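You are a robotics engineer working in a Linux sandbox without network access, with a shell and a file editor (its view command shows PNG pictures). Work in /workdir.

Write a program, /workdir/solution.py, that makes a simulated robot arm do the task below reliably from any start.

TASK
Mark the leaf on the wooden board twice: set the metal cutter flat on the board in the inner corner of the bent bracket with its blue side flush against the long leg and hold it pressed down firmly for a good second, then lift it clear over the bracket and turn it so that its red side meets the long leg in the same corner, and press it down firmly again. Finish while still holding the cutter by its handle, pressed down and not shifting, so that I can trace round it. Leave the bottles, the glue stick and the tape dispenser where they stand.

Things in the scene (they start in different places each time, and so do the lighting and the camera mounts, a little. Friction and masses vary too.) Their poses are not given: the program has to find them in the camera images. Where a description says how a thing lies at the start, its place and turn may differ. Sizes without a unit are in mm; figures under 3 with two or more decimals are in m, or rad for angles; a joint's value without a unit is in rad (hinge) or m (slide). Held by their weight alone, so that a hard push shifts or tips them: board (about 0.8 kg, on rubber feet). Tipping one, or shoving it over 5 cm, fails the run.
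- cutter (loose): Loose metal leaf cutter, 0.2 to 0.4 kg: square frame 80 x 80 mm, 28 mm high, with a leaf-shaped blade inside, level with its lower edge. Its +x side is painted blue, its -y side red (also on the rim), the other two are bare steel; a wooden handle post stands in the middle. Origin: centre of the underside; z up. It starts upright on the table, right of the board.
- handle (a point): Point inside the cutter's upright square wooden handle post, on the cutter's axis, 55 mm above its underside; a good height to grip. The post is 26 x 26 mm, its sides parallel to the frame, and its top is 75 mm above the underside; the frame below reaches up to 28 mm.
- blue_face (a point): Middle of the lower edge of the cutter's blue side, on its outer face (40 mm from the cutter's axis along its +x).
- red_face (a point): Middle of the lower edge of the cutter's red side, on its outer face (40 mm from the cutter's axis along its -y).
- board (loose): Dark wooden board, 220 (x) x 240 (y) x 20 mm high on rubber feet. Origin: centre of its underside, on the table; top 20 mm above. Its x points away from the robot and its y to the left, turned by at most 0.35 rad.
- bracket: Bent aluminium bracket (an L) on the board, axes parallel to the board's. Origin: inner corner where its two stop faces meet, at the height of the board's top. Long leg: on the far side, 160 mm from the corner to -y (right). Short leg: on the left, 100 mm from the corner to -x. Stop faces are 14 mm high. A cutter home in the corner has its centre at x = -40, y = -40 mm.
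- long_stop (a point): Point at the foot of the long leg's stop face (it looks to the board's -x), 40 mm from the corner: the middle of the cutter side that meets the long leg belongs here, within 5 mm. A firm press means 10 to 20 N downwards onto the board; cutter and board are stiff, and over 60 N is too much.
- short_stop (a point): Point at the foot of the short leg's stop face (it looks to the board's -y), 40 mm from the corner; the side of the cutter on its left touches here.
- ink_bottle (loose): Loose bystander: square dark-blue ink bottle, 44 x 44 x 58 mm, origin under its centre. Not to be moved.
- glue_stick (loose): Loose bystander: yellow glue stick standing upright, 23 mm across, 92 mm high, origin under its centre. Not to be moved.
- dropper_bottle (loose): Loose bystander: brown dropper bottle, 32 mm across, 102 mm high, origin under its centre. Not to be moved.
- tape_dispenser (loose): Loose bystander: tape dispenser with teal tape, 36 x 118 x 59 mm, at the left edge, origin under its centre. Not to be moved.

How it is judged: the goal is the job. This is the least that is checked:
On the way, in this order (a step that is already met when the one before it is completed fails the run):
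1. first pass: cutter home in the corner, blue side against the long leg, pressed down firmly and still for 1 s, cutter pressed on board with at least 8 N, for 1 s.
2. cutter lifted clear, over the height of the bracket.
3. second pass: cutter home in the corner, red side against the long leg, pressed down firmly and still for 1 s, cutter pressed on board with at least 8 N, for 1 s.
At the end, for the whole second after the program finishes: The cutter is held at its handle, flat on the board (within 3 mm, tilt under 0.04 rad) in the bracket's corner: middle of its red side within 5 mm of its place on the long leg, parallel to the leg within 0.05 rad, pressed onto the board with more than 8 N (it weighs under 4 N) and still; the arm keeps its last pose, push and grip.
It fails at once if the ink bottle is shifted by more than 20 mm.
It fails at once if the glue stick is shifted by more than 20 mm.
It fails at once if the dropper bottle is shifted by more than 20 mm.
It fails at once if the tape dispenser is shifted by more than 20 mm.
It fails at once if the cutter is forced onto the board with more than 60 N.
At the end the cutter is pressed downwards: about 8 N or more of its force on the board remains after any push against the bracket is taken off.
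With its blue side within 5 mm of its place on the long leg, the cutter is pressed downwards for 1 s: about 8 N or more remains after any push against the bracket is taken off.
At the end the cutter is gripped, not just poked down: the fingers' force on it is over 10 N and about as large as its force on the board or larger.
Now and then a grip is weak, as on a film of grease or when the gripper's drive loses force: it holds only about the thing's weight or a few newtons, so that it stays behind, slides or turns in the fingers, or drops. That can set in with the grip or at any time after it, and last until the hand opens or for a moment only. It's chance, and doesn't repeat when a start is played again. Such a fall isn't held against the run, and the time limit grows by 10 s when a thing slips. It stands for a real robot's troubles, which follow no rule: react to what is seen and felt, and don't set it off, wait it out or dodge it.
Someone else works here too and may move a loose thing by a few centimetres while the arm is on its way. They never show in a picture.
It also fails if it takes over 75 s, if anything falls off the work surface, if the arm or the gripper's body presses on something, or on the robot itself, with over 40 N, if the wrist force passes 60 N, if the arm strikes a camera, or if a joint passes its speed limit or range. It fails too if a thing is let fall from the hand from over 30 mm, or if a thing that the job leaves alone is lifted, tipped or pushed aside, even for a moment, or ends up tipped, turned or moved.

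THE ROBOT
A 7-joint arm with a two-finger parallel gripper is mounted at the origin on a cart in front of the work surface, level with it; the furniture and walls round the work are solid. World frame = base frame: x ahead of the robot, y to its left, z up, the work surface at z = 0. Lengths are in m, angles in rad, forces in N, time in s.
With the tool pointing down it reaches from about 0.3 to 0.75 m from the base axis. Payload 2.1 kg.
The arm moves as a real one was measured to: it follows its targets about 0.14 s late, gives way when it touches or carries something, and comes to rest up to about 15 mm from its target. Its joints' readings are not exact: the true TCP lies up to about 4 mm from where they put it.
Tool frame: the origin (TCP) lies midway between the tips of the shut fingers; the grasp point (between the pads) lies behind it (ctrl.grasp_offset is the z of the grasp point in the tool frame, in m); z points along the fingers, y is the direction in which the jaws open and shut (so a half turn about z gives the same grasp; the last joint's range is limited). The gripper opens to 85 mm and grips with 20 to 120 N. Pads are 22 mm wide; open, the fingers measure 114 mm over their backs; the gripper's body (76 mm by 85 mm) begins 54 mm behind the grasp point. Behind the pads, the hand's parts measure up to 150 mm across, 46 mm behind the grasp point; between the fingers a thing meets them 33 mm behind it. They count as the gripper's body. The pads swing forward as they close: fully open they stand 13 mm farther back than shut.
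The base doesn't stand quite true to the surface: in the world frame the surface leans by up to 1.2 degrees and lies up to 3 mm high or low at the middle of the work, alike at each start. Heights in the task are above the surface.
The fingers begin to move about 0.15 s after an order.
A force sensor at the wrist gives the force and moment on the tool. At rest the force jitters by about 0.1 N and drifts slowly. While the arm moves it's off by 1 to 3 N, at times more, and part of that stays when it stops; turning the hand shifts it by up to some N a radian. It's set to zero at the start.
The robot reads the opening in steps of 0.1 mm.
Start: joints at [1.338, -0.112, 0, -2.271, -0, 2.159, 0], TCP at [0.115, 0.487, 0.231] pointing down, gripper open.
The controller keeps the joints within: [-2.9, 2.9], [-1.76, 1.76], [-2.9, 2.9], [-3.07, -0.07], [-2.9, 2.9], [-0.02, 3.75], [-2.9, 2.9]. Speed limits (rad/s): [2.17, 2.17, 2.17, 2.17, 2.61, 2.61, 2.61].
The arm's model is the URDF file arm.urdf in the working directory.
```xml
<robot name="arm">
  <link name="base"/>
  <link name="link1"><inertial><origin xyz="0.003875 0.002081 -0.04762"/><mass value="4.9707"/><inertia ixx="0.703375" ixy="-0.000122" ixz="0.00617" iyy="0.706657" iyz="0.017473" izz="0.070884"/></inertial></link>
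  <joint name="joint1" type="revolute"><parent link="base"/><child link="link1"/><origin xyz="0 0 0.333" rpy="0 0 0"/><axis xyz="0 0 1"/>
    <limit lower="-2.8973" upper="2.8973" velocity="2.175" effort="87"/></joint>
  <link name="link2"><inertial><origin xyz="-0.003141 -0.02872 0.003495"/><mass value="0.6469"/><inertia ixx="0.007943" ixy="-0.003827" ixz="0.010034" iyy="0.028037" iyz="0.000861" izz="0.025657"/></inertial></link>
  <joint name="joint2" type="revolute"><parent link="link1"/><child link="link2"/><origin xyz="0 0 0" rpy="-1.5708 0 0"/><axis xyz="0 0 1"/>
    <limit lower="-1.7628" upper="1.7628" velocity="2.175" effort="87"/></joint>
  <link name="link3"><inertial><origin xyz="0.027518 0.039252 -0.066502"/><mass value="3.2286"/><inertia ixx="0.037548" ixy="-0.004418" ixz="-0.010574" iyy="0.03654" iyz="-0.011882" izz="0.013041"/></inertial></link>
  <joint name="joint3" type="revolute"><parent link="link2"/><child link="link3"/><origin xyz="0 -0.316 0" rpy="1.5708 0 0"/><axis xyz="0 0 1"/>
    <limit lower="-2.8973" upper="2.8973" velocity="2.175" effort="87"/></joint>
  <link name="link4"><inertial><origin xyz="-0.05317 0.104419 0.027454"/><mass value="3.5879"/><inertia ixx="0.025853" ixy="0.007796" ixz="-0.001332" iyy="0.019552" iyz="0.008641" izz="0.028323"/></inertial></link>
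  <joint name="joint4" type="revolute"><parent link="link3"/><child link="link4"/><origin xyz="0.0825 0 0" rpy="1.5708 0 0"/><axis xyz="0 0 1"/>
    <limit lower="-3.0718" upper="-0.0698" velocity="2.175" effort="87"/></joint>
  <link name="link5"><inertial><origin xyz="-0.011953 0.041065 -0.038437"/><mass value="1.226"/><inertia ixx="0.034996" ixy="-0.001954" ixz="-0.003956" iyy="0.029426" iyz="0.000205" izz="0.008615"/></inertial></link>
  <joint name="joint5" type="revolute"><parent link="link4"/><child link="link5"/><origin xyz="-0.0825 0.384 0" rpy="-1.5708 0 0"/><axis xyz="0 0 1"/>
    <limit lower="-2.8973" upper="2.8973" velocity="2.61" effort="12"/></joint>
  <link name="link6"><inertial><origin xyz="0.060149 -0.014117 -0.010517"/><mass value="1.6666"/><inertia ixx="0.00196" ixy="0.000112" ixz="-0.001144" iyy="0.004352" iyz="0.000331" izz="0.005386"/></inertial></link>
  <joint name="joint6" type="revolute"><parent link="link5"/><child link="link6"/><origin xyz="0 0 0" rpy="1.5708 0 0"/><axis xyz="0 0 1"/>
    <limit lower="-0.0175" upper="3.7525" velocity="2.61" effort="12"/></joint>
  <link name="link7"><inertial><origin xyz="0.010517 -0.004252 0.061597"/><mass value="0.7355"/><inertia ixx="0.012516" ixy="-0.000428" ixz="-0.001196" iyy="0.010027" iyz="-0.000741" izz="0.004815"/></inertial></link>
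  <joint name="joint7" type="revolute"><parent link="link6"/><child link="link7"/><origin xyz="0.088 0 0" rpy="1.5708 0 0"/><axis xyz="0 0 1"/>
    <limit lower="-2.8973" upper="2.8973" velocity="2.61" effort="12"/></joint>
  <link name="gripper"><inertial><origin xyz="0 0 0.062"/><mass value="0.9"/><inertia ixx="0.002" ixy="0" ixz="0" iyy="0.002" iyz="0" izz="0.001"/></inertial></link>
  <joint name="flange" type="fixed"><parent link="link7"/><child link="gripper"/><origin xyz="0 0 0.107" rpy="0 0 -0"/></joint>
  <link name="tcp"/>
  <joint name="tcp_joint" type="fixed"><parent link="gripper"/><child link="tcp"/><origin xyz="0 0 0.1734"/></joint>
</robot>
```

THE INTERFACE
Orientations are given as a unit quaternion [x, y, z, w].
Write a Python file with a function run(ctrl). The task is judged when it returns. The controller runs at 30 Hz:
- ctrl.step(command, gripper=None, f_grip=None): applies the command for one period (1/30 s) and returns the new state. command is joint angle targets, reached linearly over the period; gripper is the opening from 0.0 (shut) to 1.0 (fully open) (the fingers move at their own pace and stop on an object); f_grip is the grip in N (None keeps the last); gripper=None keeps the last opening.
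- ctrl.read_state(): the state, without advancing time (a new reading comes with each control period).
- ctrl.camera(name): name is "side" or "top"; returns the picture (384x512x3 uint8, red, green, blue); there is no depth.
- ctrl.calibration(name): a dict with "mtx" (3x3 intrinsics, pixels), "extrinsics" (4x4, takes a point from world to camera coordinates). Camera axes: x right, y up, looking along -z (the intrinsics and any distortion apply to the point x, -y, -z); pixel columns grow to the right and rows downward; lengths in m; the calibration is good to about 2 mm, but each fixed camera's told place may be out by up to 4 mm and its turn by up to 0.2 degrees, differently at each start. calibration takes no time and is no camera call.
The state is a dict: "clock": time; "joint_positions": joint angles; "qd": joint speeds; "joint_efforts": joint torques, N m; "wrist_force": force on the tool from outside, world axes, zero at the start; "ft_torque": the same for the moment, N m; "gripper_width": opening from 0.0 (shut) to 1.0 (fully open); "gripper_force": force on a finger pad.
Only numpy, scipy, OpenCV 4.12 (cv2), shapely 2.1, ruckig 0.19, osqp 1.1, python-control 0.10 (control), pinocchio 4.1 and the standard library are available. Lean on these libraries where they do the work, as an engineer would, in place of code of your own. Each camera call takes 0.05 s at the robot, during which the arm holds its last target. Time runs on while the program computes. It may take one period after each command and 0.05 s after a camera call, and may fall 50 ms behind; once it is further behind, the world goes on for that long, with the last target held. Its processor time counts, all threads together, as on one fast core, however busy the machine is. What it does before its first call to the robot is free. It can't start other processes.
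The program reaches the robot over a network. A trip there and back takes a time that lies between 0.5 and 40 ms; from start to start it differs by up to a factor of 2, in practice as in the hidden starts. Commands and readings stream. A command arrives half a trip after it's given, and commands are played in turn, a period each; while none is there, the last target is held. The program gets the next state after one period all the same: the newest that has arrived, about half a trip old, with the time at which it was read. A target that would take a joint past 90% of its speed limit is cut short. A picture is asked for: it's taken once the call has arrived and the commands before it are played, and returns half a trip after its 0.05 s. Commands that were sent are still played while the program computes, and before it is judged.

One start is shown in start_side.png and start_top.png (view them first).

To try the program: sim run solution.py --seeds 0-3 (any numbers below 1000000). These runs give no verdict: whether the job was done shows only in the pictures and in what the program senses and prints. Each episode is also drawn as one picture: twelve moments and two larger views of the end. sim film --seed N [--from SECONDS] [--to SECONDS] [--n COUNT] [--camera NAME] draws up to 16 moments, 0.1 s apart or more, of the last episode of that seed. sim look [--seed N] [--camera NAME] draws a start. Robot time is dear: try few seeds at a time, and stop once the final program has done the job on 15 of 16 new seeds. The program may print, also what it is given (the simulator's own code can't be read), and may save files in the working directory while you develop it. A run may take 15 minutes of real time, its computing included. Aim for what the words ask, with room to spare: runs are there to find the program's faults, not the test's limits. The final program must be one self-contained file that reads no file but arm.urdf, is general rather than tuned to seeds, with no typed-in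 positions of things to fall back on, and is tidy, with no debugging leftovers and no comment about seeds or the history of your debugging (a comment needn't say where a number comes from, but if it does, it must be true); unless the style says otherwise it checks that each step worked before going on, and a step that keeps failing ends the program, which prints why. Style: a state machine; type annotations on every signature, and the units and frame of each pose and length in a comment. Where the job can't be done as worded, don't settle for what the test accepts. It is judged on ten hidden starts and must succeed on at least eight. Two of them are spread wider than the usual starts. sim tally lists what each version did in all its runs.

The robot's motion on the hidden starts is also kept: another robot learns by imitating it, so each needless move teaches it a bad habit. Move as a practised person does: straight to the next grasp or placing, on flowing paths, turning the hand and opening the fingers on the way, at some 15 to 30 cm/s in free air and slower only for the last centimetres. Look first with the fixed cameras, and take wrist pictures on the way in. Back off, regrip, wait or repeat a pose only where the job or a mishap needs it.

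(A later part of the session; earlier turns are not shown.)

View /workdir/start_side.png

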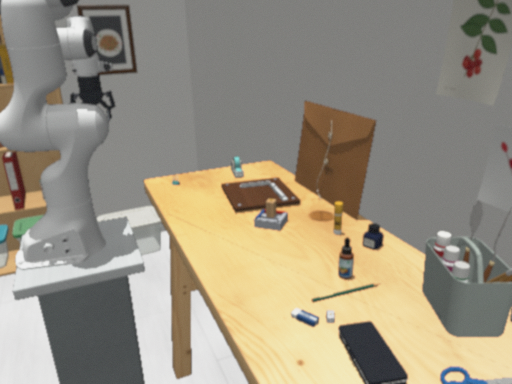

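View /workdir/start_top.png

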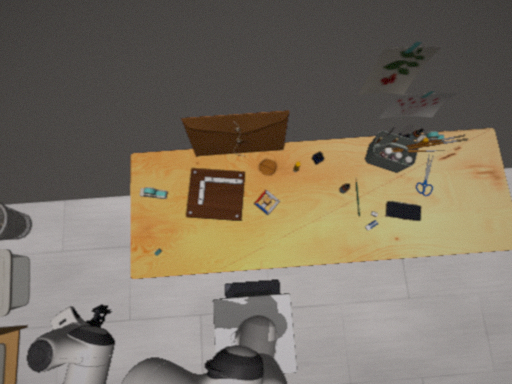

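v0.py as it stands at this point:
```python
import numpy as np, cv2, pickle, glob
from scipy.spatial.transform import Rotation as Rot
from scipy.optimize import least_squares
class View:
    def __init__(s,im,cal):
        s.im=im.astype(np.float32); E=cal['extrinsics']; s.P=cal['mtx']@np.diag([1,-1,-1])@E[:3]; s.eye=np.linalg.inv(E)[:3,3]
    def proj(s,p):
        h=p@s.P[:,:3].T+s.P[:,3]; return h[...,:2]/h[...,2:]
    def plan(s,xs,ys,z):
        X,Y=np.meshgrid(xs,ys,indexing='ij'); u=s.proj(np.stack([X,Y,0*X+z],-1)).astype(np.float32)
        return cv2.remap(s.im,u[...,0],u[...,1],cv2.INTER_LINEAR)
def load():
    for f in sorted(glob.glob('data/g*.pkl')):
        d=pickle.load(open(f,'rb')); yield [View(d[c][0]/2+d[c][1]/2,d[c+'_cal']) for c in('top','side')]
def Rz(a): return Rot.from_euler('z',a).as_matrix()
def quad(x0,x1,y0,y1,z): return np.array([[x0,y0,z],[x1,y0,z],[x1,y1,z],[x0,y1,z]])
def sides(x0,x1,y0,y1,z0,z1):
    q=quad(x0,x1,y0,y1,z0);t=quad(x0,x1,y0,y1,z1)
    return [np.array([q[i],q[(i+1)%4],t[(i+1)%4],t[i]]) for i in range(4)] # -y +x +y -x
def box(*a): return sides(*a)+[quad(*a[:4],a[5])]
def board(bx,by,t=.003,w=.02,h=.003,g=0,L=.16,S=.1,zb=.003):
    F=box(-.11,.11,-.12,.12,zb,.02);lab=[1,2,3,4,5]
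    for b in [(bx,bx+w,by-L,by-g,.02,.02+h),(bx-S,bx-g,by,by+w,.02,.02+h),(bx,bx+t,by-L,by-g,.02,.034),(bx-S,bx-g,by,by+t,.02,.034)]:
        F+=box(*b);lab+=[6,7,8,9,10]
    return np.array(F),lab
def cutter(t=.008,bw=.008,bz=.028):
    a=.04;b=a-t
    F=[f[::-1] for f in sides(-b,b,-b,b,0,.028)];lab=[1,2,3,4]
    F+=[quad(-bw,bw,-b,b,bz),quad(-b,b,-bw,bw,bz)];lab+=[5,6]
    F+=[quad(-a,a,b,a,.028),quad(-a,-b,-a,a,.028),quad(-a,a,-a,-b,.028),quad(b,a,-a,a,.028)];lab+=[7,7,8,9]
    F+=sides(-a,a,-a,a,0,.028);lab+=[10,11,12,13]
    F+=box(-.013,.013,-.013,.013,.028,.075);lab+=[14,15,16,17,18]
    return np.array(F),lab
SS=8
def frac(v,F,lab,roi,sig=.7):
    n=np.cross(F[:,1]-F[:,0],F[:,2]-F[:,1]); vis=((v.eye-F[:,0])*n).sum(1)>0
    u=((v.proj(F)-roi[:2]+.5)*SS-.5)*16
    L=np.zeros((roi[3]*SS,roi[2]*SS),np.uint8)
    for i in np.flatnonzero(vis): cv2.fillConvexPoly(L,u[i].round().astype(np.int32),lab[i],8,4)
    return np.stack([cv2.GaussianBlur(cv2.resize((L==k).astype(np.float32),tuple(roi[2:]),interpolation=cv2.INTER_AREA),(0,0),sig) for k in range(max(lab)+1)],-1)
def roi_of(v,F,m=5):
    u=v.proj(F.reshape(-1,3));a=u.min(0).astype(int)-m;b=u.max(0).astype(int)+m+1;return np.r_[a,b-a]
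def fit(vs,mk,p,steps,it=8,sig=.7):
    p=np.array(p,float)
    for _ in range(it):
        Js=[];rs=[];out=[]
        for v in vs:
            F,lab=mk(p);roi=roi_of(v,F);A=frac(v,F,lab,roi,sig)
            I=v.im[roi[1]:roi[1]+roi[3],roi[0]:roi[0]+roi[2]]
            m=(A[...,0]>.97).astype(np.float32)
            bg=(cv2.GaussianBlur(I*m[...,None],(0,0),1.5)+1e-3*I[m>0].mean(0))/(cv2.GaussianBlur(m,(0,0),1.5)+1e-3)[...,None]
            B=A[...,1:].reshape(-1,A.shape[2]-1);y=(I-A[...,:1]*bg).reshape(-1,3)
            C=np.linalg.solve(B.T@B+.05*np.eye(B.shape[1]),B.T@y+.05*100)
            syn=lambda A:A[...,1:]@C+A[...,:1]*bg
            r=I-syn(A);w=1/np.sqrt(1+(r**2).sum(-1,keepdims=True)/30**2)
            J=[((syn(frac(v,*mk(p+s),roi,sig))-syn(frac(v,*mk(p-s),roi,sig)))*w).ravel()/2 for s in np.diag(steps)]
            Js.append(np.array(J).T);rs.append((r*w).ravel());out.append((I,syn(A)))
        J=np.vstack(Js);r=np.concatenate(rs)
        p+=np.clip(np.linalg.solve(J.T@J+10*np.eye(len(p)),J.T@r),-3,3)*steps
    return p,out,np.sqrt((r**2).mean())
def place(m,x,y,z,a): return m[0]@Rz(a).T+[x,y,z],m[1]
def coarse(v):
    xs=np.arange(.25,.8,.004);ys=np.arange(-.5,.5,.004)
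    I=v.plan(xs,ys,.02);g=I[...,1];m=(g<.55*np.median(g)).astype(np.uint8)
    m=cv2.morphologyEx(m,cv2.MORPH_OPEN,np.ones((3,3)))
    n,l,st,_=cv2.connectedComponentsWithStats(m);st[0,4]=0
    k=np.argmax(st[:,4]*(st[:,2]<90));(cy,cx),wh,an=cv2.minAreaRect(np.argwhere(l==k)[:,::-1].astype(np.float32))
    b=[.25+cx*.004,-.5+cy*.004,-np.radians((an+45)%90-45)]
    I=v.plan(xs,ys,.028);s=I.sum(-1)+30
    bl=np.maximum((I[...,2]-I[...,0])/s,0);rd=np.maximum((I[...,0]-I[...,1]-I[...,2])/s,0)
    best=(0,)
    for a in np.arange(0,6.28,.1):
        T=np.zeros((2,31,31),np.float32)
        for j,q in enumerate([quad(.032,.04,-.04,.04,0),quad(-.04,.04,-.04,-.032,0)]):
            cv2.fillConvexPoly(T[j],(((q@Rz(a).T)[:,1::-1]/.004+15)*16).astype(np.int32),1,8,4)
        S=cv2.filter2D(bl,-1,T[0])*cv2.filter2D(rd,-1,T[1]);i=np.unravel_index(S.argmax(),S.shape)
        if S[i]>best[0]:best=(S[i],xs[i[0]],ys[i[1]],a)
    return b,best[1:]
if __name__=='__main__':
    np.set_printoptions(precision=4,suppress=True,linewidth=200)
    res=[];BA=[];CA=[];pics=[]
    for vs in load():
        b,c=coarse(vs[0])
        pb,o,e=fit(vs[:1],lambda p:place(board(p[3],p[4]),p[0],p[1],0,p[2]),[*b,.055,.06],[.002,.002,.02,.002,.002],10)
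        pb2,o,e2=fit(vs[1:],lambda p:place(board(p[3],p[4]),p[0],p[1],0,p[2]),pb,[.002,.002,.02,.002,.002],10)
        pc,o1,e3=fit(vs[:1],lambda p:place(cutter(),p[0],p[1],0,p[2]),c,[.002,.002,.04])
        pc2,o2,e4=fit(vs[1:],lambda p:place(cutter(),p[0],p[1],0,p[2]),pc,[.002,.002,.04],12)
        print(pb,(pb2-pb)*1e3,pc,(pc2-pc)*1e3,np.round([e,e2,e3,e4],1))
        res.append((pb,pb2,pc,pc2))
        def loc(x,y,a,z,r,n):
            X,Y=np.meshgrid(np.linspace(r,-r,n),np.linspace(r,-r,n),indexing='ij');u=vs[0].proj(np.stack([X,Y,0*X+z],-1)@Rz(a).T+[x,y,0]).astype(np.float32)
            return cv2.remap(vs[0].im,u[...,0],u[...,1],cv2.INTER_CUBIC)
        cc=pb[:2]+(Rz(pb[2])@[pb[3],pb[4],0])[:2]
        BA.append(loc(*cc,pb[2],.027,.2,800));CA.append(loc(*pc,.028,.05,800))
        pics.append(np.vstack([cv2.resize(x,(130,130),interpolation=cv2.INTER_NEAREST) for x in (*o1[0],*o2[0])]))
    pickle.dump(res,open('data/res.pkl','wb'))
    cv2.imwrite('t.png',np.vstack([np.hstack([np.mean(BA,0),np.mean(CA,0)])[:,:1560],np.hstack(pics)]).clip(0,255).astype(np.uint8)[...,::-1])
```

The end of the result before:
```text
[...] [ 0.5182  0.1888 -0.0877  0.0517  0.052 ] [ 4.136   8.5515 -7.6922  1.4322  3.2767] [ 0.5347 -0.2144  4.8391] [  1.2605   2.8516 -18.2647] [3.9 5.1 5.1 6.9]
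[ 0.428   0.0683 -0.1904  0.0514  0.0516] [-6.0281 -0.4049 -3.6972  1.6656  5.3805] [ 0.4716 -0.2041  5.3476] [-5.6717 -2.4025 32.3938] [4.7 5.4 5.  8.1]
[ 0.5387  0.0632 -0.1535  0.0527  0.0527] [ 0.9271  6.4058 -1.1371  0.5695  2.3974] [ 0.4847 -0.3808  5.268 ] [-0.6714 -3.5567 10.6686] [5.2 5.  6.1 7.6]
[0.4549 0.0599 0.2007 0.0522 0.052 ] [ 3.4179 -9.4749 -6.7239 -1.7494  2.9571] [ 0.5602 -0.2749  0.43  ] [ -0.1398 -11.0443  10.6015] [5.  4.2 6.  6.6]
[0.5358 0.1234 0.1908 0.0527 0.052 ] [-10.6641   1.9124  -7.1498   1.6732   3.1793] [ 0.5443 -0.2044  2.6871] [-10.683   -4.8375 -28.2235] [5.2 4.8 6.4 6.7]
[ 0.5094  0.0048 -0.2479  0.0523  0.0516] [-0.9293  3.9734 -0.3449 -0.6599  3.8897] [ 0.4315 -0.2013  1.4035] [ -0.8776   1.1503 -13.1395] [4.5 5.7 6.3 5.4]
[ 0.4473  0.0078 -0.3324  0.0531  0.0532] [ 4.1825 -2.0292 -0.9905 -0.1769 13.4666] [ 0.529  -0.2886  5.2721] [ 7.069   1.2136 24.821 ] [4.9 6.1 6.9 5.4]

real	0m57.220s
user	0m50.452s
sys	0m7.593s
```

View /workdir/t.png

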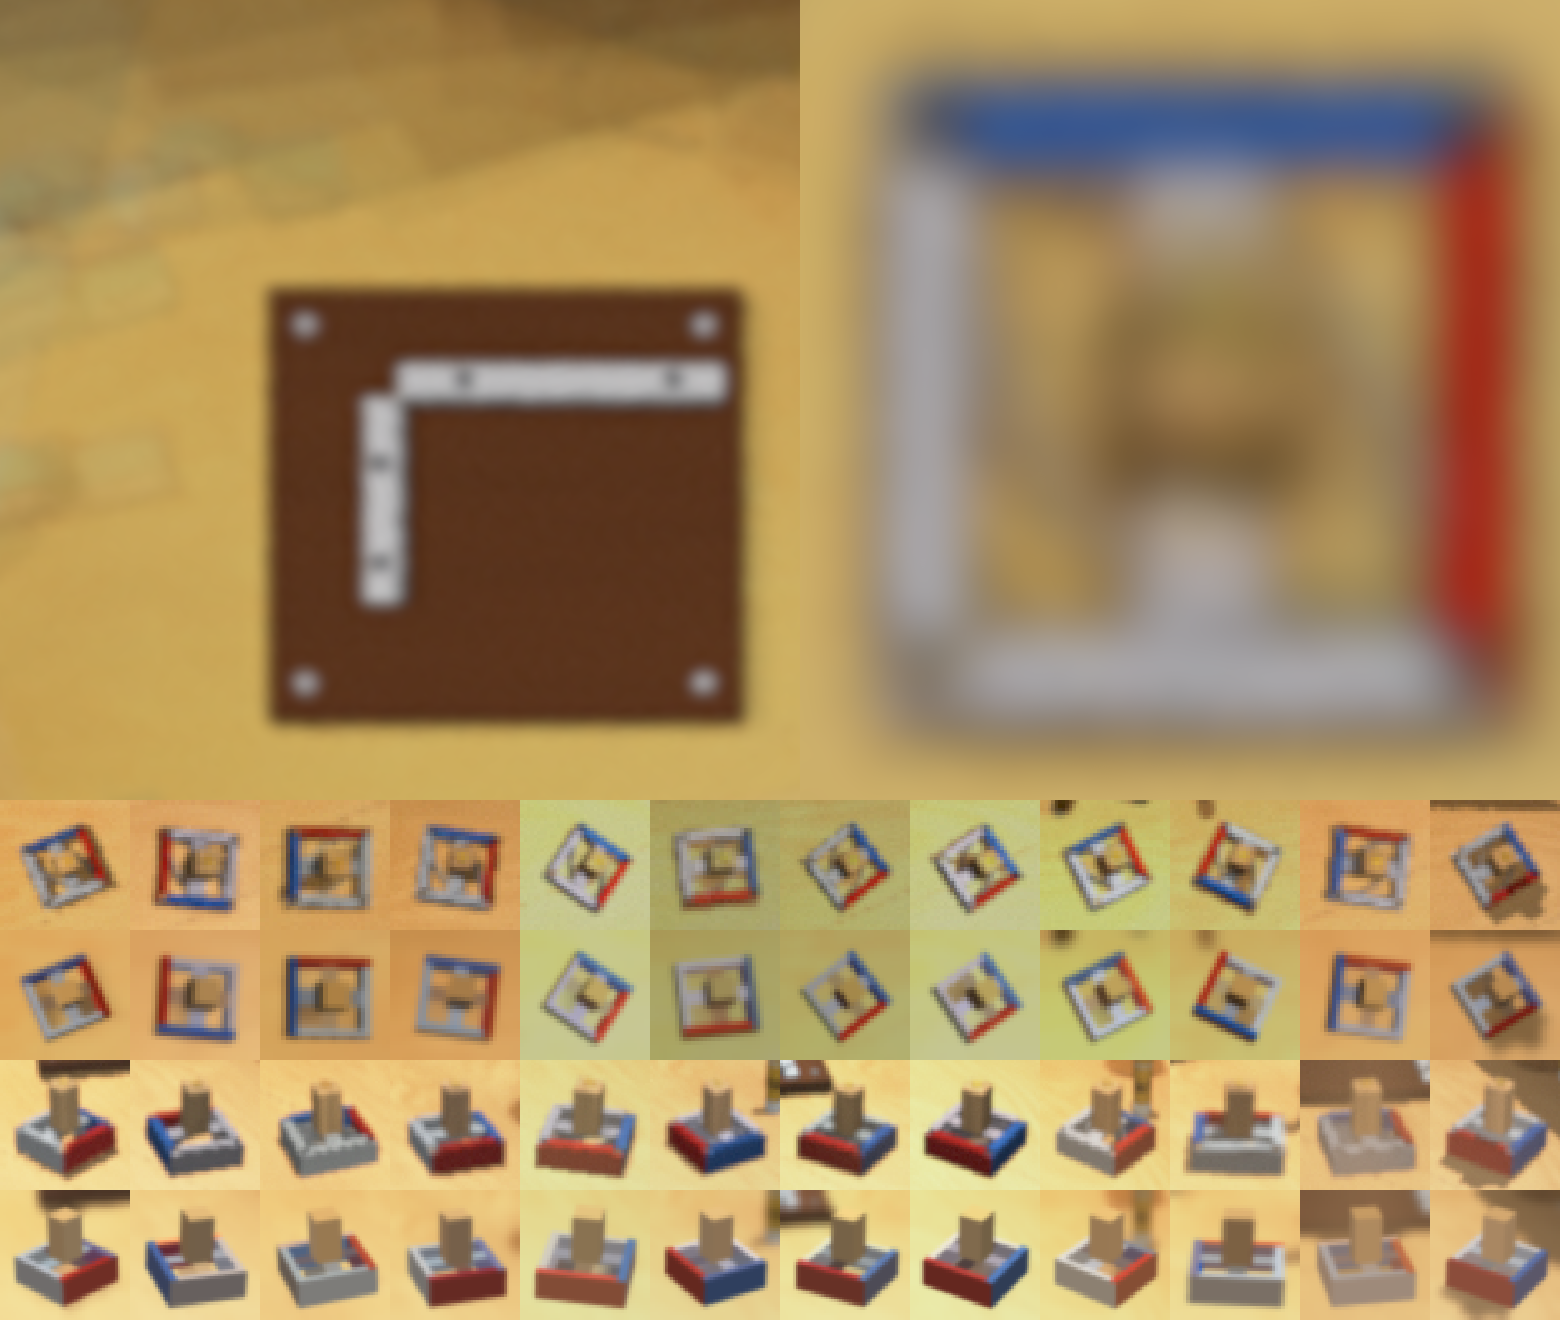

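```bash
cd /workdir; cat > v1.py <<'E'
import v0; from v0 import *
v0.SS=6
np.set_printoptions(precision=1,suppress=True,linewidth=200)
res=pickle.load(open('data/res.pkl','rb'))
from multiprocessing import Pool
cv2.setNumThreads(1)
V=list(load())
def one(i):
    vs=V[i];pb,pb2,pc,pc2=res[i]
    o=[]
    for v,b,c in zip(vs,(pb,pb2),(pc,pc2)):
        p,_,e=fit([v],lambda p:place(board(*p[3:]),p[0],p[1],0,p[2]),[*b[:3],.053,.053,.004,.02,.003,0,.16,.1,.003],[.0015,.0015,.02]+[.001]*9,8)
        q,_,e=fit([v],lambda p:place(cutter(*p[3:]),p[0],p[1],0,p[2]),[*c,.008,.008,.028],[.0015,.0015,.04,.001,.001,.002],8)
        o.append(np.r_[p[3:],q[3:]]*1e3)
    return o
with Pool(4) as P: R=np.array(P.map(one,range(12)))
print('bx by t w h g L S zb | t bw bz');print(R[:,0]);print(R[:,1]);print(np.median(R,0))
E
OMP_NUM_THREADS=1 python v1.py
cat > exp1.py <<'E'
import numpy as np, pinocchio as pin, pickle
M=pin.buildModelFromUrdf('arm.urdf');D=M.createData();FID=M.getFrameId('tcp')
def fk(q):
    pin.framesForwardKinematics(M,D,q);return D.oMf[FID].copy()
def ik(q,p,R):
    q=q.copy()
    for _ in range(4):
        T=fk(q);J=pin.computeFrameJacobian(M,D,q,FID,pin.LOCAL_WORLD_ALIGNED)
        e=np.r_[p-T.translation,pin.log3(R@T.rotation.T)];Ji=np.linalg.pinv(J)
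        n=np.zeros(7);n[2]=-.1*q[2]
        q+=Ji@e+n-Ji@J@n
    return q
def run(c):
    s=c.read_state();q=s['joint_positions'].copy();L=[]
    T=fk(q);st={'p':T.translation.copy(),'a':np.arctan2(T.rotation[1,0],T.rotation[0,0]),'q':q}
    def go(p,a,dur,hold=0,g=None,stop=None):
        p0,a0=st['p'].copy(),st['a'];n=int(dur*30)
        for i in range(1,n+1+int(hold*30)):
            t=min(i/n,1);u=t**3*(10-15*t+6*t*t) if stop is None else t
            st['p']=p0+(np.array(p)-p0)*u;st['a']=a0+(a-a0)*u
            st['q']=ik(st['q'],st['p'],pin.rpy.rpyToMatrix(np.pi,0,st['a']))
            s=c.step(st['q'],g);L.append((st['q'].copy(),s))
            if stop and stop(s):break
    go([.38,-.05,.15],0,3,1,0)
    go([.38,-.05,.15],1.57,1.5,1)
    go([.38,-.05,.04],1.57,1,.7)
    go([.40,-.05,.04],1.57,1.5,.5)
    go([.40,-.03,.04],1.57,1.5,.5)
    f0=L[-1][1]['wrist_force'][2]
    go([.40,-.03,-.04],1.57,4,0,stop=lambda s:s['wrist_force'][2]-f0>14)
    p=st['p'].copy();go(p,1.57,1)
    go(p+[.01,0,0],1.57,1,.4);go(p+[0,0,0],1.57,1,.4);go(p+[0,.01,0],1.57,1,.4)
    go(p+[0,.01,.05],1.57,2,.5)
    pickle.dump(L,open('data/e1.pkl','wb'))
E
sim run exp1.py --seeds 4; python -c "import matplotlib"
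```

```text
bx by t w h g L S zb | t bw bz
[[ 51.7  53.1   3.1  20.1   5.   -2.1 162.  101.2   3.    7.9   9.2   5.1]
 [ 51.9  52.3  -6.5  20.    3.1  -3.3 162.9  99.6  -3.2   9.7   8.4   6.1]
 [ 52.2  51.2  -1.8  21.3  -0.1  -4.5 162.5 101.2   5.3  10.8   6.9  26. ]
 [ 50.8  53.1   1.5  19.9   2.3  -2.9 162.3 101.7   1.9   8.3  11.7   3.4]
 [ 52.6  52.4   3.6  19.    6.3  -1.9 160.8 101.3   3.6  11.1   7.   30.7]
 [ 52.4  52.5   2.1  18.1   7.5  -0.9 163.2 102.    2.8  10.2   6.5  31.4]
 [ 52.3  51.8  -4.5  18.4   5.1  -1.7 162.5 101.9   3.   10.1   8.5  20.9]
 [ 52.6  51.6   7.5  19.    5.5  -1.3 161.7 100.6   0.8  12.    6.3  22.3]
 [ 52.7  51.1   1.7  20.4  -3.4  -3.  162.  101.4  -2.1  10.8   7.4  26.7]
 [ 52.1  51.8  -6.3  18.3   9.4  -1.3 162.  101.4  -2.8  11.2   9.3  28.2]
 [ 52.5  51.5  17.7  17.4  10.8  -0.3 163.  101.5   2.5  11.3  11.4  30.8]
 [ 52.4  52.6   1.6  20.6   2.7  -3.7 161.2 100.7   0.7  10.6  13.2  45.1]]
[[ 53.7  58.1   2.4  19.3   3.6  -2.  172.3 102.1  -0.9  10.1  10.4  28.4]
 [ 52.4  60.2   2.3  20.8   1.6  -3.2 164.   99.3   5.8  10.4   8.4  25.4]
 [ 57.1  59.    2.4  24.6  -0.5  -6.6 160.3  99.9   6.1  11.2  14.6  29.1]
 [ 50.3  58.9   2.4  20.1   3.   -1.2 169.7 102.    2.7  10.9   8.1  25.3]
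 [ 52.8  58.2   1.4  20.1   3.6  -0.2 174.7 100.1   1.8  11.6   7.7  25. ]
 [ 51.9  58.6   2.4  24.1   1.   -7.4 167.7  97.3   3.7  10.4   9.7  25.6]
 [ 53.6  58.9   2.2  19.2   3.8  -1.  170.7  99.    3.5  11.2   7.7  24.7]
 [ 51.7  58.2   2.4  22.4   2.8  -2.7 169.4  98.9   3.3   9.9   9.2  25.3]
 [ 51.8  58.2   1.7  21.3   1.5   0.4 162.5  99.5   4.   10.9   9.8  25. ]
 [ 54.1  57.6   2.1  23.    1.3  -8.6 163.8  97.4   3.4  10.9   9.3  25.4]
 [ 53.   55.2   2.5  18.5   3.4   0.9 168.3 101.8   2.    8.9   8.4  22.9]
 [ 52.5  55.8   3.3  20.2   5.    1.3 168.  101.8  -4.3  10.    9.2  25.8]]
[[ 52.3  52.1   1.6  19.5   5.   -2.  162.2 101.3   2.2  10.7   8.5  26.4]
 [ 52.7  58.2   2.4  20.5   2.9  -1.6 168.1  99.7   3.3  10.6   9.2  25.3]]
seed 4: ran (24.07 s)
  peaks (forces smoothed over 0.04 s; joint_speed as a share of its limit): {'wrist_N': 21.6, 'joint_speed': 0.73}
seed 4 drawn, picture: /workdir/pics/film_13_4.png
1 run
```

```bash
cd /workdir; cat > plot.py <<'E'
import numpy as np
import matplotlib; matplotlib.use('Agg'); import matplotlib.pyplot as plt
from exp1 import *
L=pickle.load(open('data/e1.pkl','rb'))
t=np.array([s['clock'] for _,s in L]);qc=np.array([q for q,_ in L]);q=np.array([s['joint_positions'] for _,s in L])
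pc=np.array([fk(x).translation for x in qc]);p=np.array([fk(x).translation for x in q])
re=np.array([pin.log3(fk(a).rotation@fk(b).rotation.T) for a,b in zip(q,qc)])
F=np.array([s['wrist_force'] for _,s in L]);T=np.array([s['ft_torque'] for _,s in L])
f,a=plt.subplots(6,1,figsize=(18,16),sharex=True)
a[0].plot(t,p[:,2]*1e3,t,pc[:,2]*1e3);a[0].set_ylim(-40,60);a[1].plot(t,(p-pc)*1e3);a[1].set_ylim(-25,25);a[2].plot(t,re);a[2].set_ylim(-.05,.05)
a[3].plot(t,q-qc);a[3].set_ylim(-.04,.04);a[3].legend(range(1,8));a[4].plot(t,F);a[5].plot(t,T)
for x in a:x.grid()
plt.tight_layout();plt.savefig('t.png',dpi=85)
E
python plot.py
```

View /workdir/t.png

View /workdir/pics/film_13_4.png

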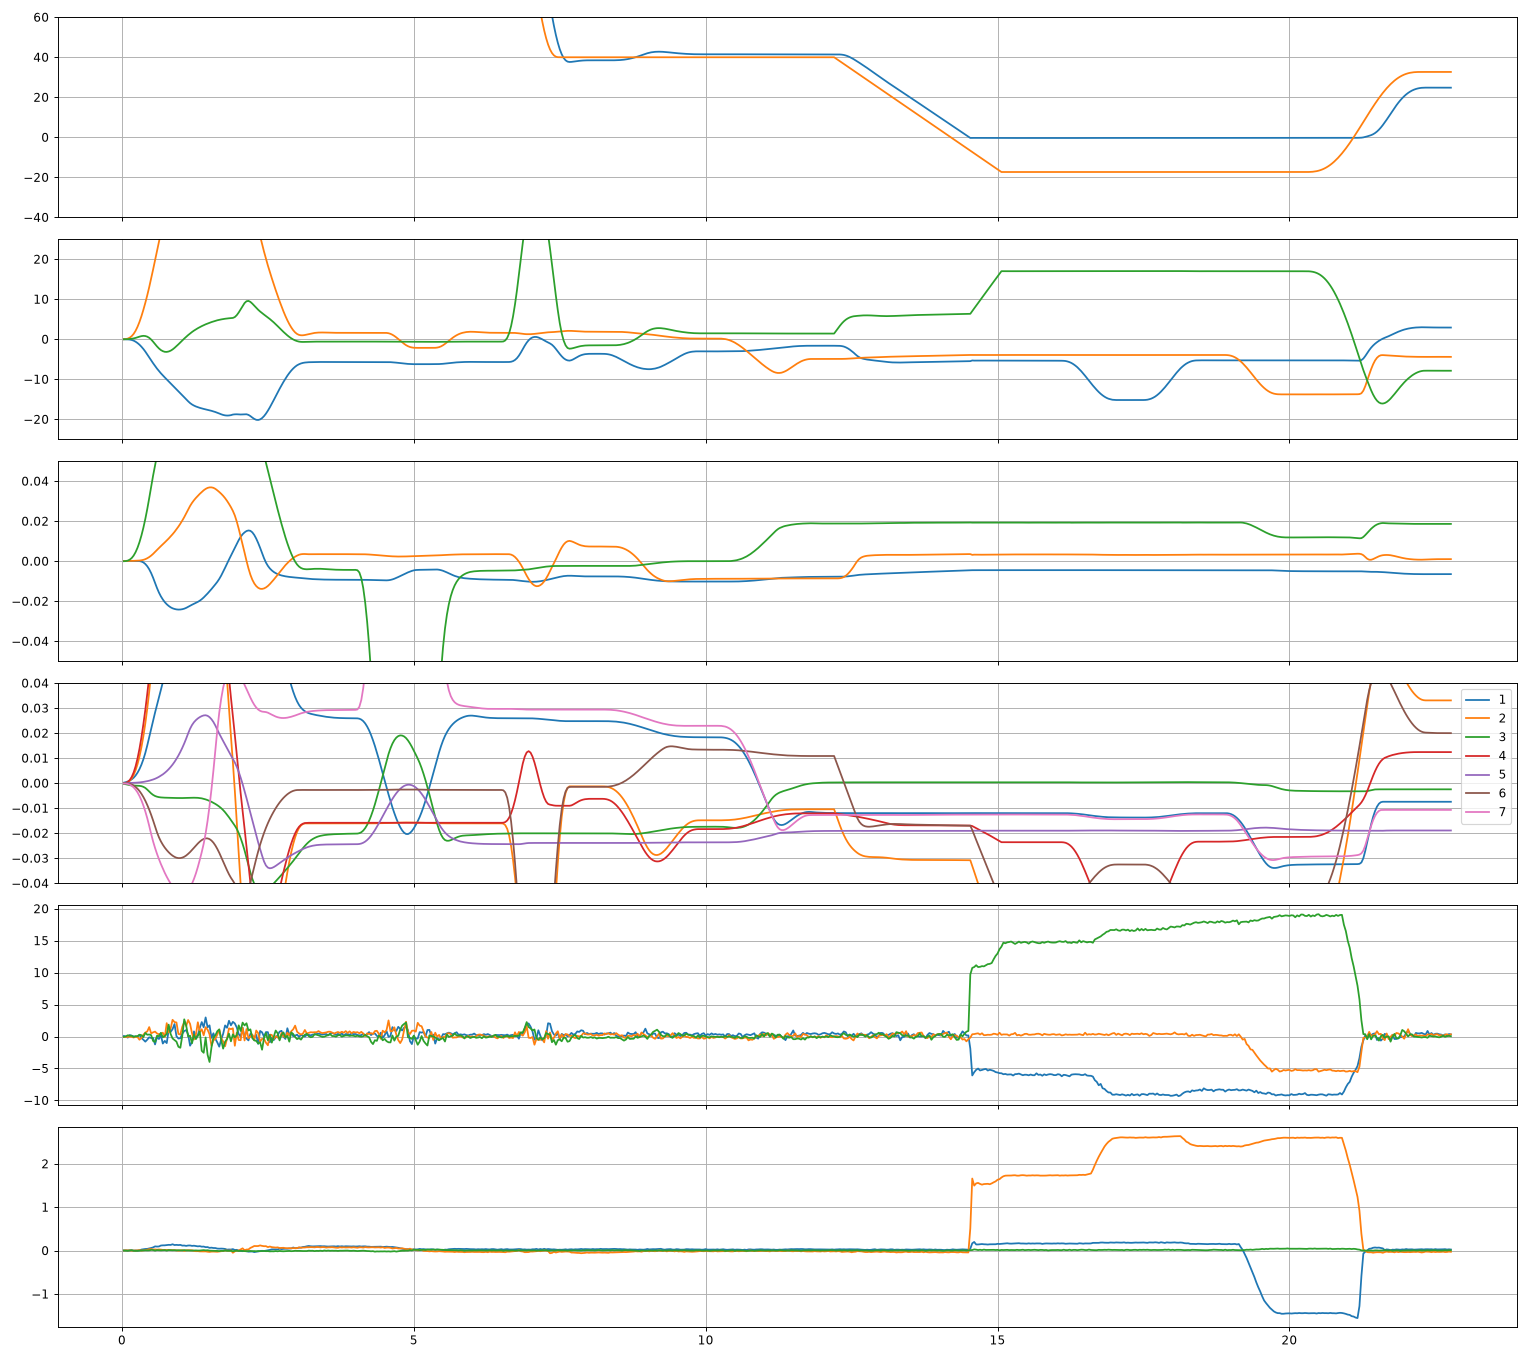

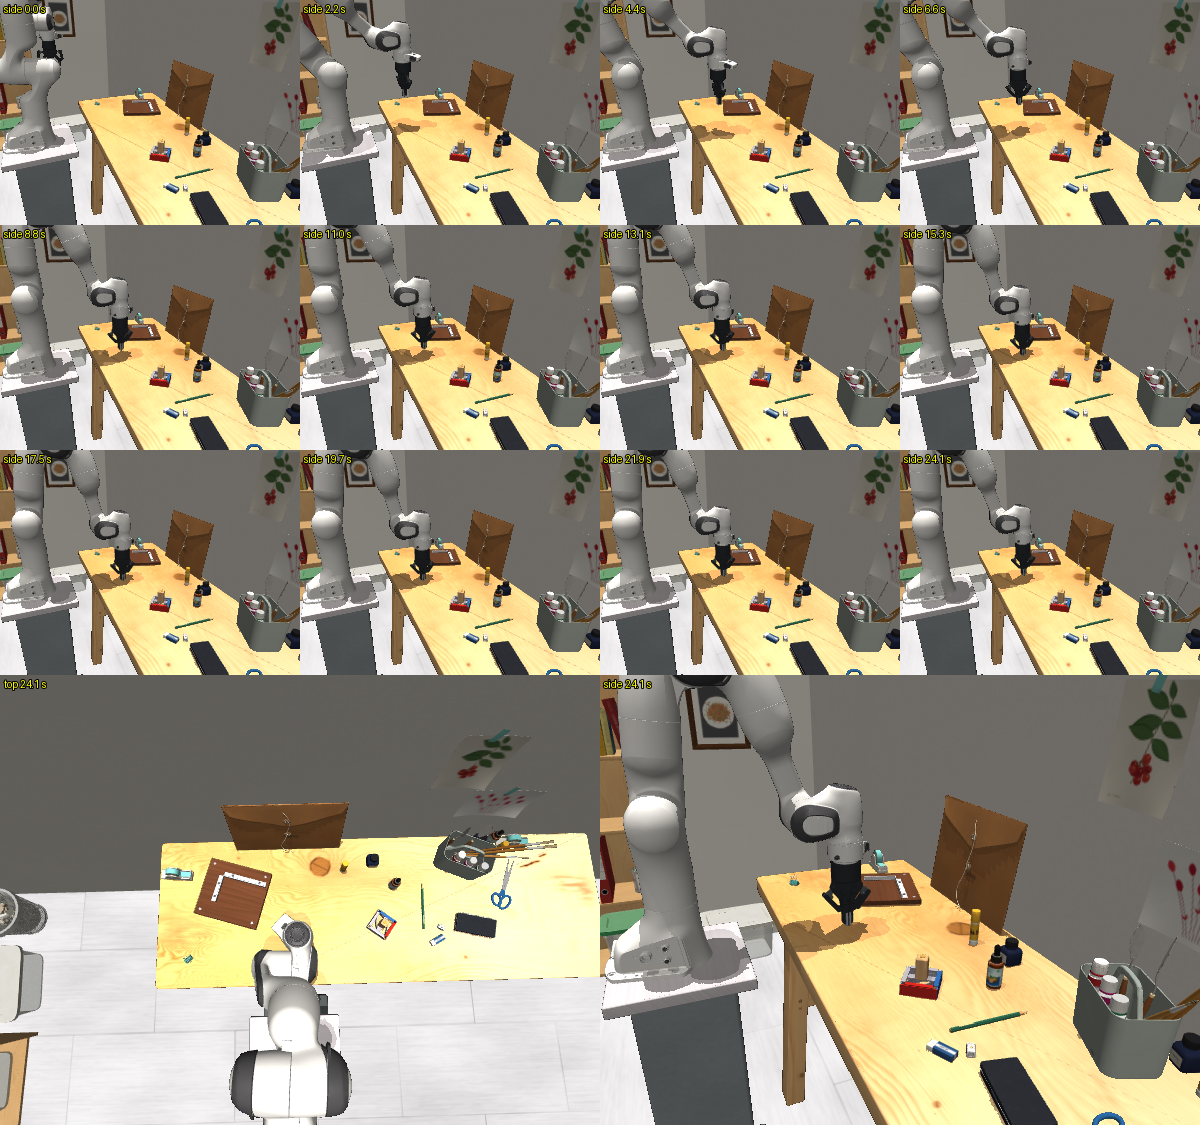

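```bash
cd /workdir; cat > ident.py <<'E'
import numpy as np
import matplotlib; matplotlib.use('Agg'); import matplotlib.pyplot as plt
from exp1 import *
np.set_printoptions(precision=3,suppress=True,linewidth=200)
L=pickle.load(open('data/e1.pkl','rb'))
g=lambda k:np.array([s[k] for _,s in L])
t=g('clock');qc=np.array([q for q,_ in L]);q=g('joint_positions');qd=g('qd');tau=g('joint_efforts');F=g('wrist_force');T=g('ft_torque')
print(np.diff(t)[:10],t[:3],np.unique(np.diff(t).round(3),return_counts=True))
G=np.array([pin.computeGeneralizedGravity(M,D,x).copy() for x in q])
def jac(x,z):
    J=pin.computeFrameJacobian(M,D,x,FID,pin.LOCAL_WORLD_ALIGNED).copy();r=fk(x).rotation[:,2]*z;J[:3]-=pin.skew(r)@J[3:];return J
ext=np.array([jac(x,-.2804).T@np.r_[f,m] for x,f,m in zip(q,F,T)])
qdd=np.gradient(qd,t,axis=0);ID=np.array([pin.rnea(M,D,a,b,c).copy() for a,b,c in zip(q,qd,qdd)])
f,a=plt.subplots(7,2,figsize=(20,16))
Kq=np.diag([40,30,50,25,35,25,10.]);Kqd=np.diag([4,6,5,5,3,2,1.]);Kx=np.diag([400,400,400,15,15,15.]);Kxd=np.diag([37,37,37,2,2,2.])
e=np.vstack([qc[:1],qc[:-1]])-q
P=np.array([(Kq+jac(x,-.1734).T@Kx@jac(x,-.1734))@d-(Kqd+jac(x,-.1734).T@Kxd@jac(x,-.1734))@v for x,d,v in zip(q,e,qd)])
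for j in range(7):
    a[j,0].plot(t,(tau-G)[:,j],t,-ext[:,j],t,P[:,j]);a[j,0].grid()
    a[j,1].plot(qd[:,j],(P-(ID-G)+ext)[:,j],'.');a[j,1].grid()
plt.tight_layout();plt.savefig('t.png',dpi=85)
E
python ident.py
```

View /workdir/t.png

```text
[0.033 0.033 0.033 0.033 0.033 0.033 0.033 0.033 0.033 0.033] [0.033 0.067 0.1  ] (array([0.033]), array([682]))
```

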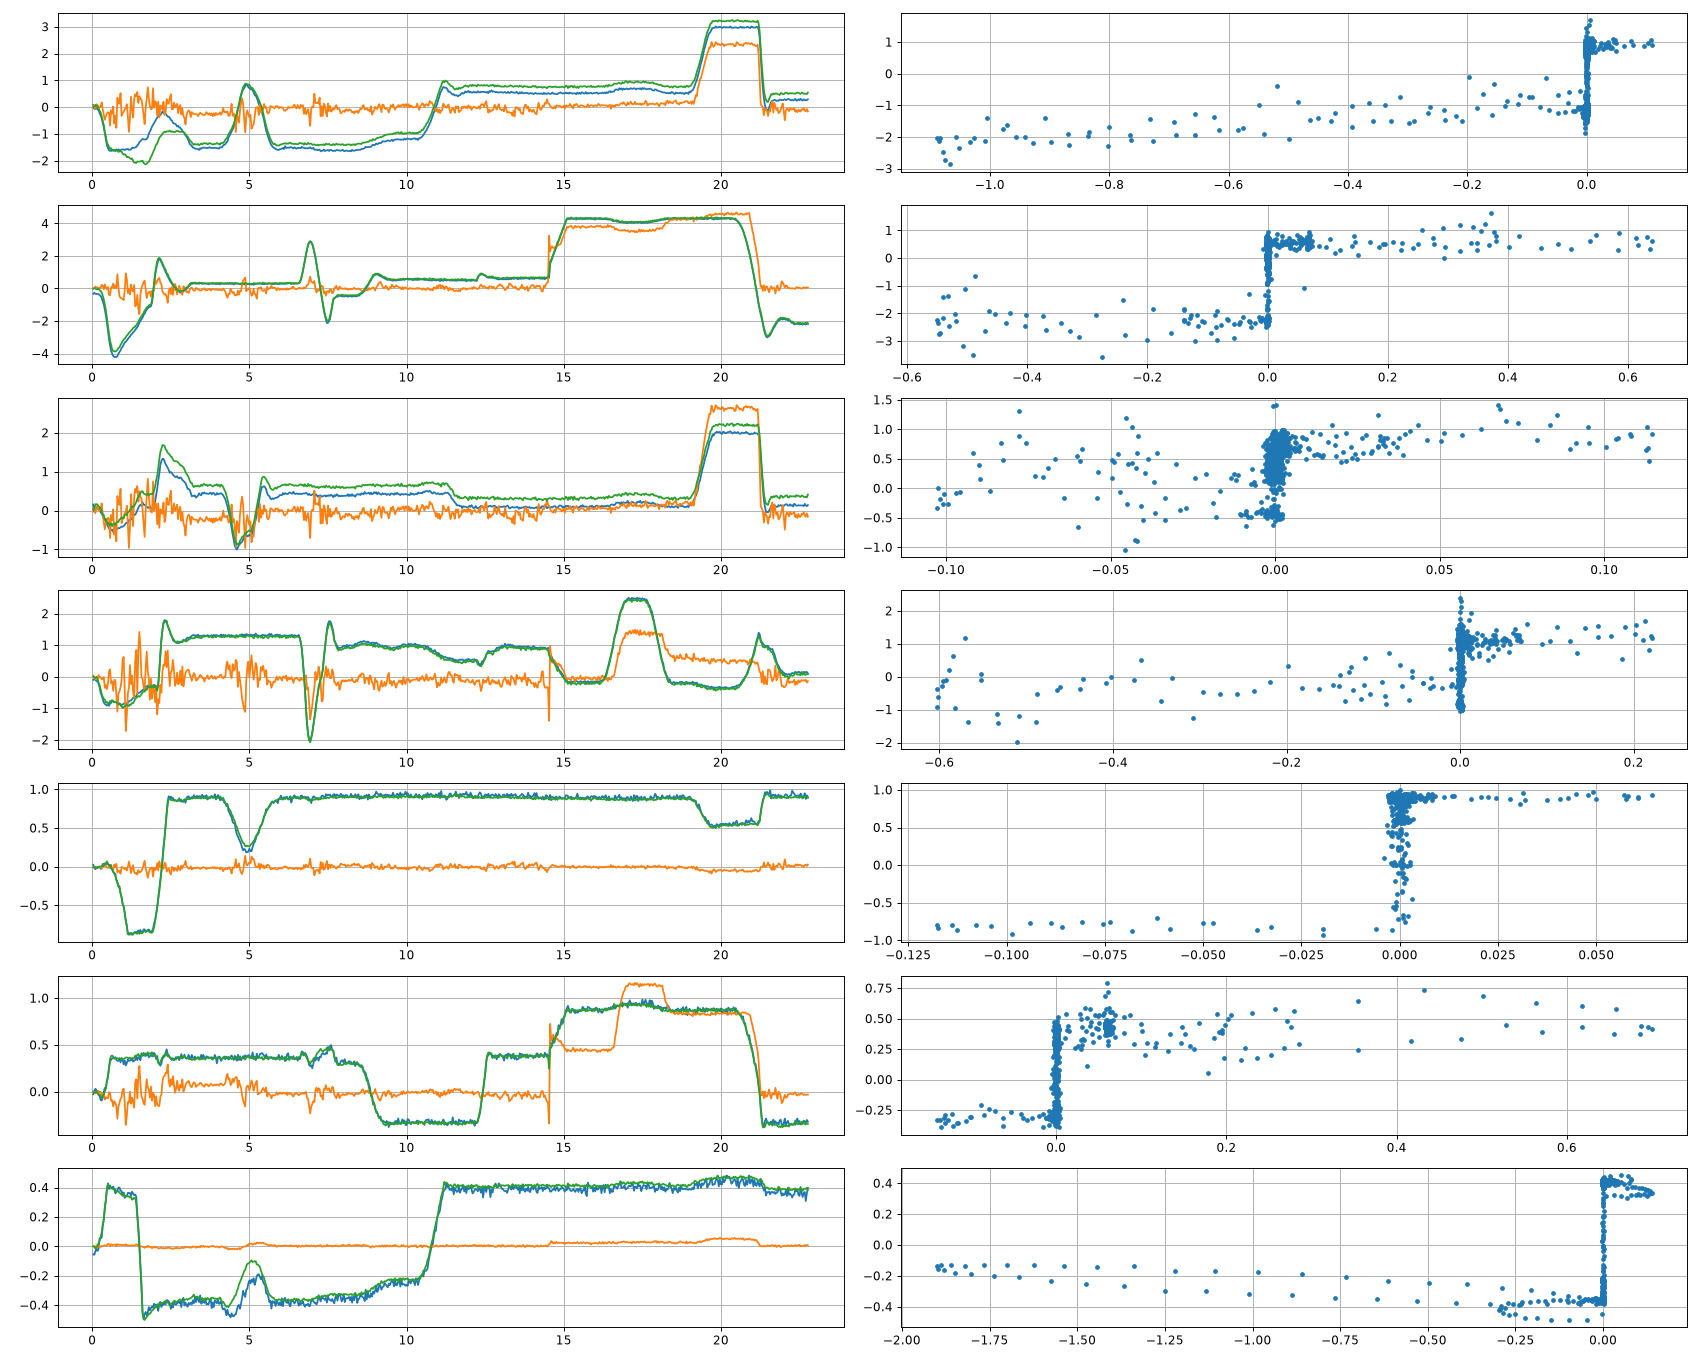

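```bash
cd /workdir; cat > v2.py <<'E'
import v0; from v0 import *
v0.SS=6
np.set_printoptions(precision=2,suppress=True,linewidth=200)
res=pickle.load(open('data/res.pkl','rb'))
V=list(load());pics=[];G=[]
for i in range(12):
    vs=V[i];pb,pb2,pc,pc2=res[i];row=[]
    for v,b in zip(vs,(pb,pb2)):
        m=board(.05,.05,.004,.022,.003,-.002)
        p,o,e=fit([v],lambda p:place(m,p[0],p[1],0,p[2]),b[:3],[.0015,.0015,.02],3)
        u=v.proj(np.array([p[0]+.02,p[1],.02])).astype(int)-roi_of(v,place(m,p[0],p[1],0,p[2])[0])[:2]
        if v is vs[1] and i in(0,3,4,10,8,1): pics.append(np.vstack([cv2.resize(x,(560,230),interpolation=cv2.INTER_CUBIC) for x in o[0]]))
        row.append((p-pb[:3])*1e3);row.append(round(e,1))
    print(row)
    v=vs[0];xs=np.arange(.8,.3,-.003);ys=np.arange(.1,-.55,-.003);I=v.plan(xs,ys,0.0)
    bg=cv2.medianBlur(I.astype(np.uint8),41).astype(np.float32)+1;r=(I+1)/bg
    G.append(np.hstack([I,np.dstack([r.max(-1)<.42,(r[...,2]/r[...,1]<.55),0*r[...,0]])*255]))
cv2.imwrite('s.png',np.vstack([np.hstack(pics[:3]),np.hstack(pics[3:])]).clip(0,255).astype(np.uint8)[...,::-1])
cv2.imwrite('t.png',np.vstack([np.hstack(G[i:i+3]) for i in range(0,12,3)]).clip(0,255).astype(np.uint8)[...,::-1])
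E
python v2.py
```

View /workdir/s.png

View /workdir/t.png

```text
[array([0.24, 0.38, 0.08]), np.float64(4.7), array([-1.41,  8.82, -0.88]), np.float64(6.5)]
[array([ 0.01,  0.06, -0.11]), np.float64(4.9), array([  1.55,  -4.1 , -10.91]), np.float64(5.9)]
[array([ 0.17, -0.06, -0.35]), np.float64(4.2), array([ 6.51, -5.58, -8.55]), np.float64(5.6)]
[array([-0.29,  0.47, -0.78]), np.float64(4.6), array([-4.91, -1.16, -6.18]), np.float64(6.0)]
[array([0.34, 0.22, 0.41]), np.float64(4.3), array([2.74, 0.04, 1.71]), np.float64(5.1)]
[array([-0.07, -0.1 , -0.78]), np.float64(3.8), array([ 4.65,  8.84, -7.18]), np.float64(5.3)]
[array([-0.25, -0.27, -1.19]), np.float64(4.7), array([-6.1 , -0.15, -4.22]), np.float64(5.4)]
[array([ 0.13, -0.3 ,  0.14]), np.float64(5.0), array([ 1.48,  6.55, -0.17]), np.float64(5.1)]
[array([-0.05, -0.23, -0.94]), np.float64(4.8), array([ 3.07, -9.15, -7.29]), np.float64(4.4)]
[array([ 0.21, -0.26, -0.65]), np.float64(5.0), array([-10.5 ,   2.02,  -6.69]), np.float64(5.0)]
[array([-0.18, -0.38, -1.02]), np.float64(4.4), array([-0.88,  4.56, -0.93]), np.float64(5.8)]
[array([0.46, 0.04, 0.96]), np.float64(4.9), array([ 4.99, -0.9 , -1.39]), np.float64(7.0)]
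```

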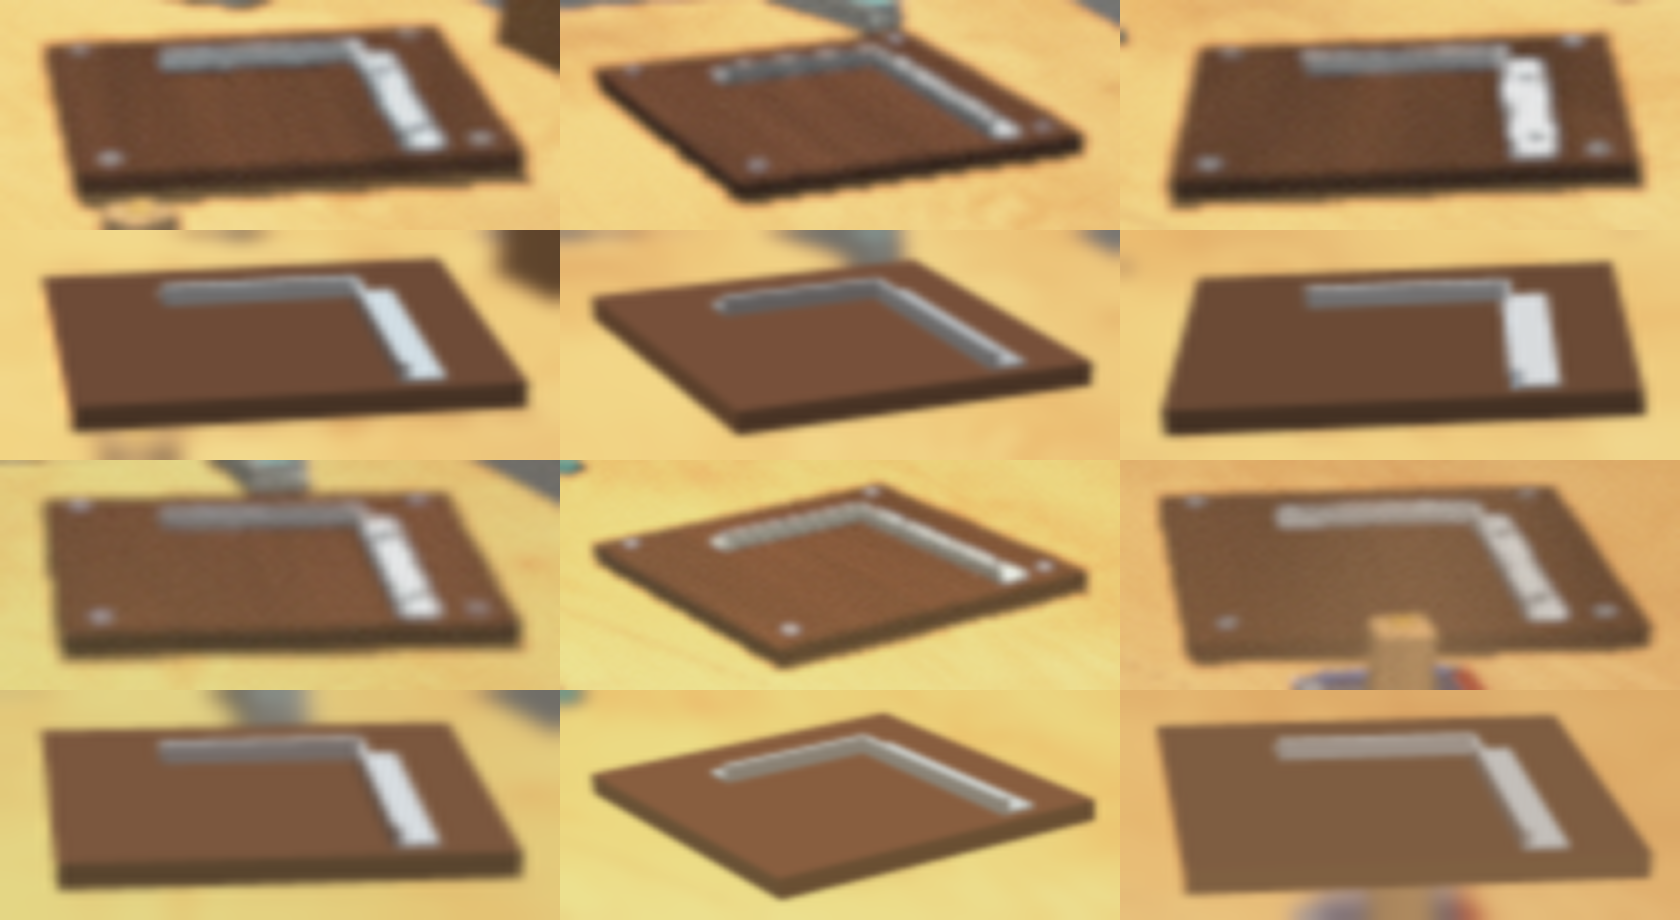

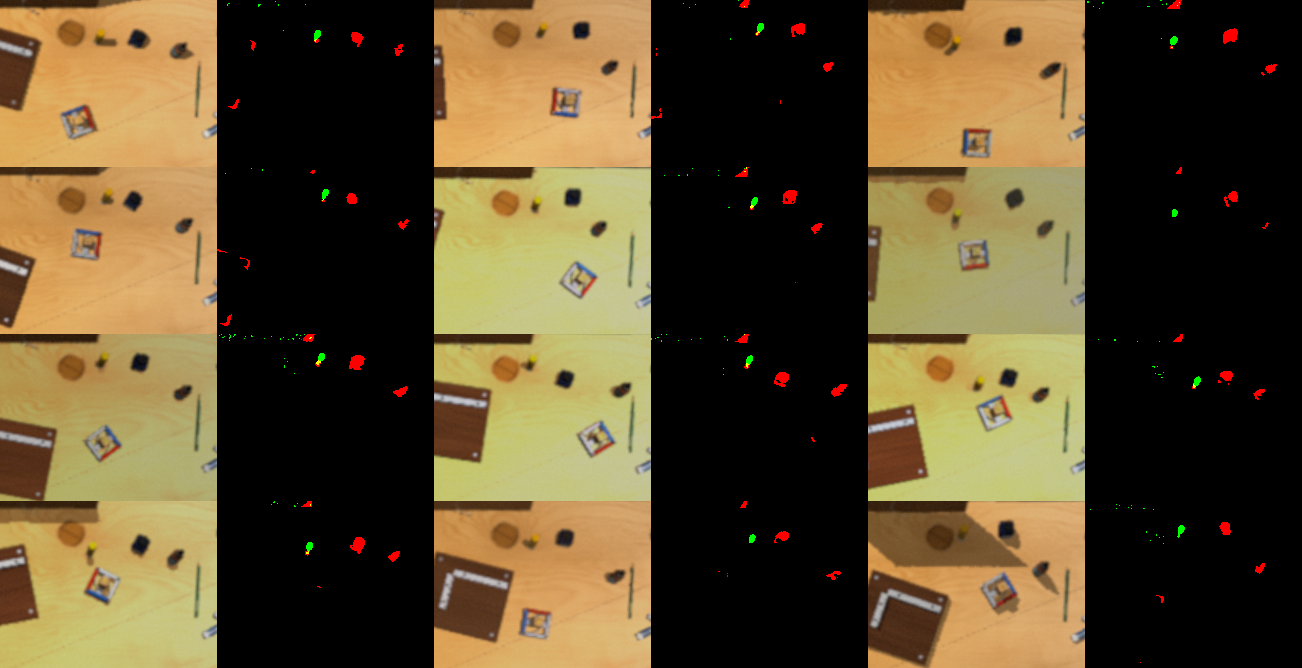

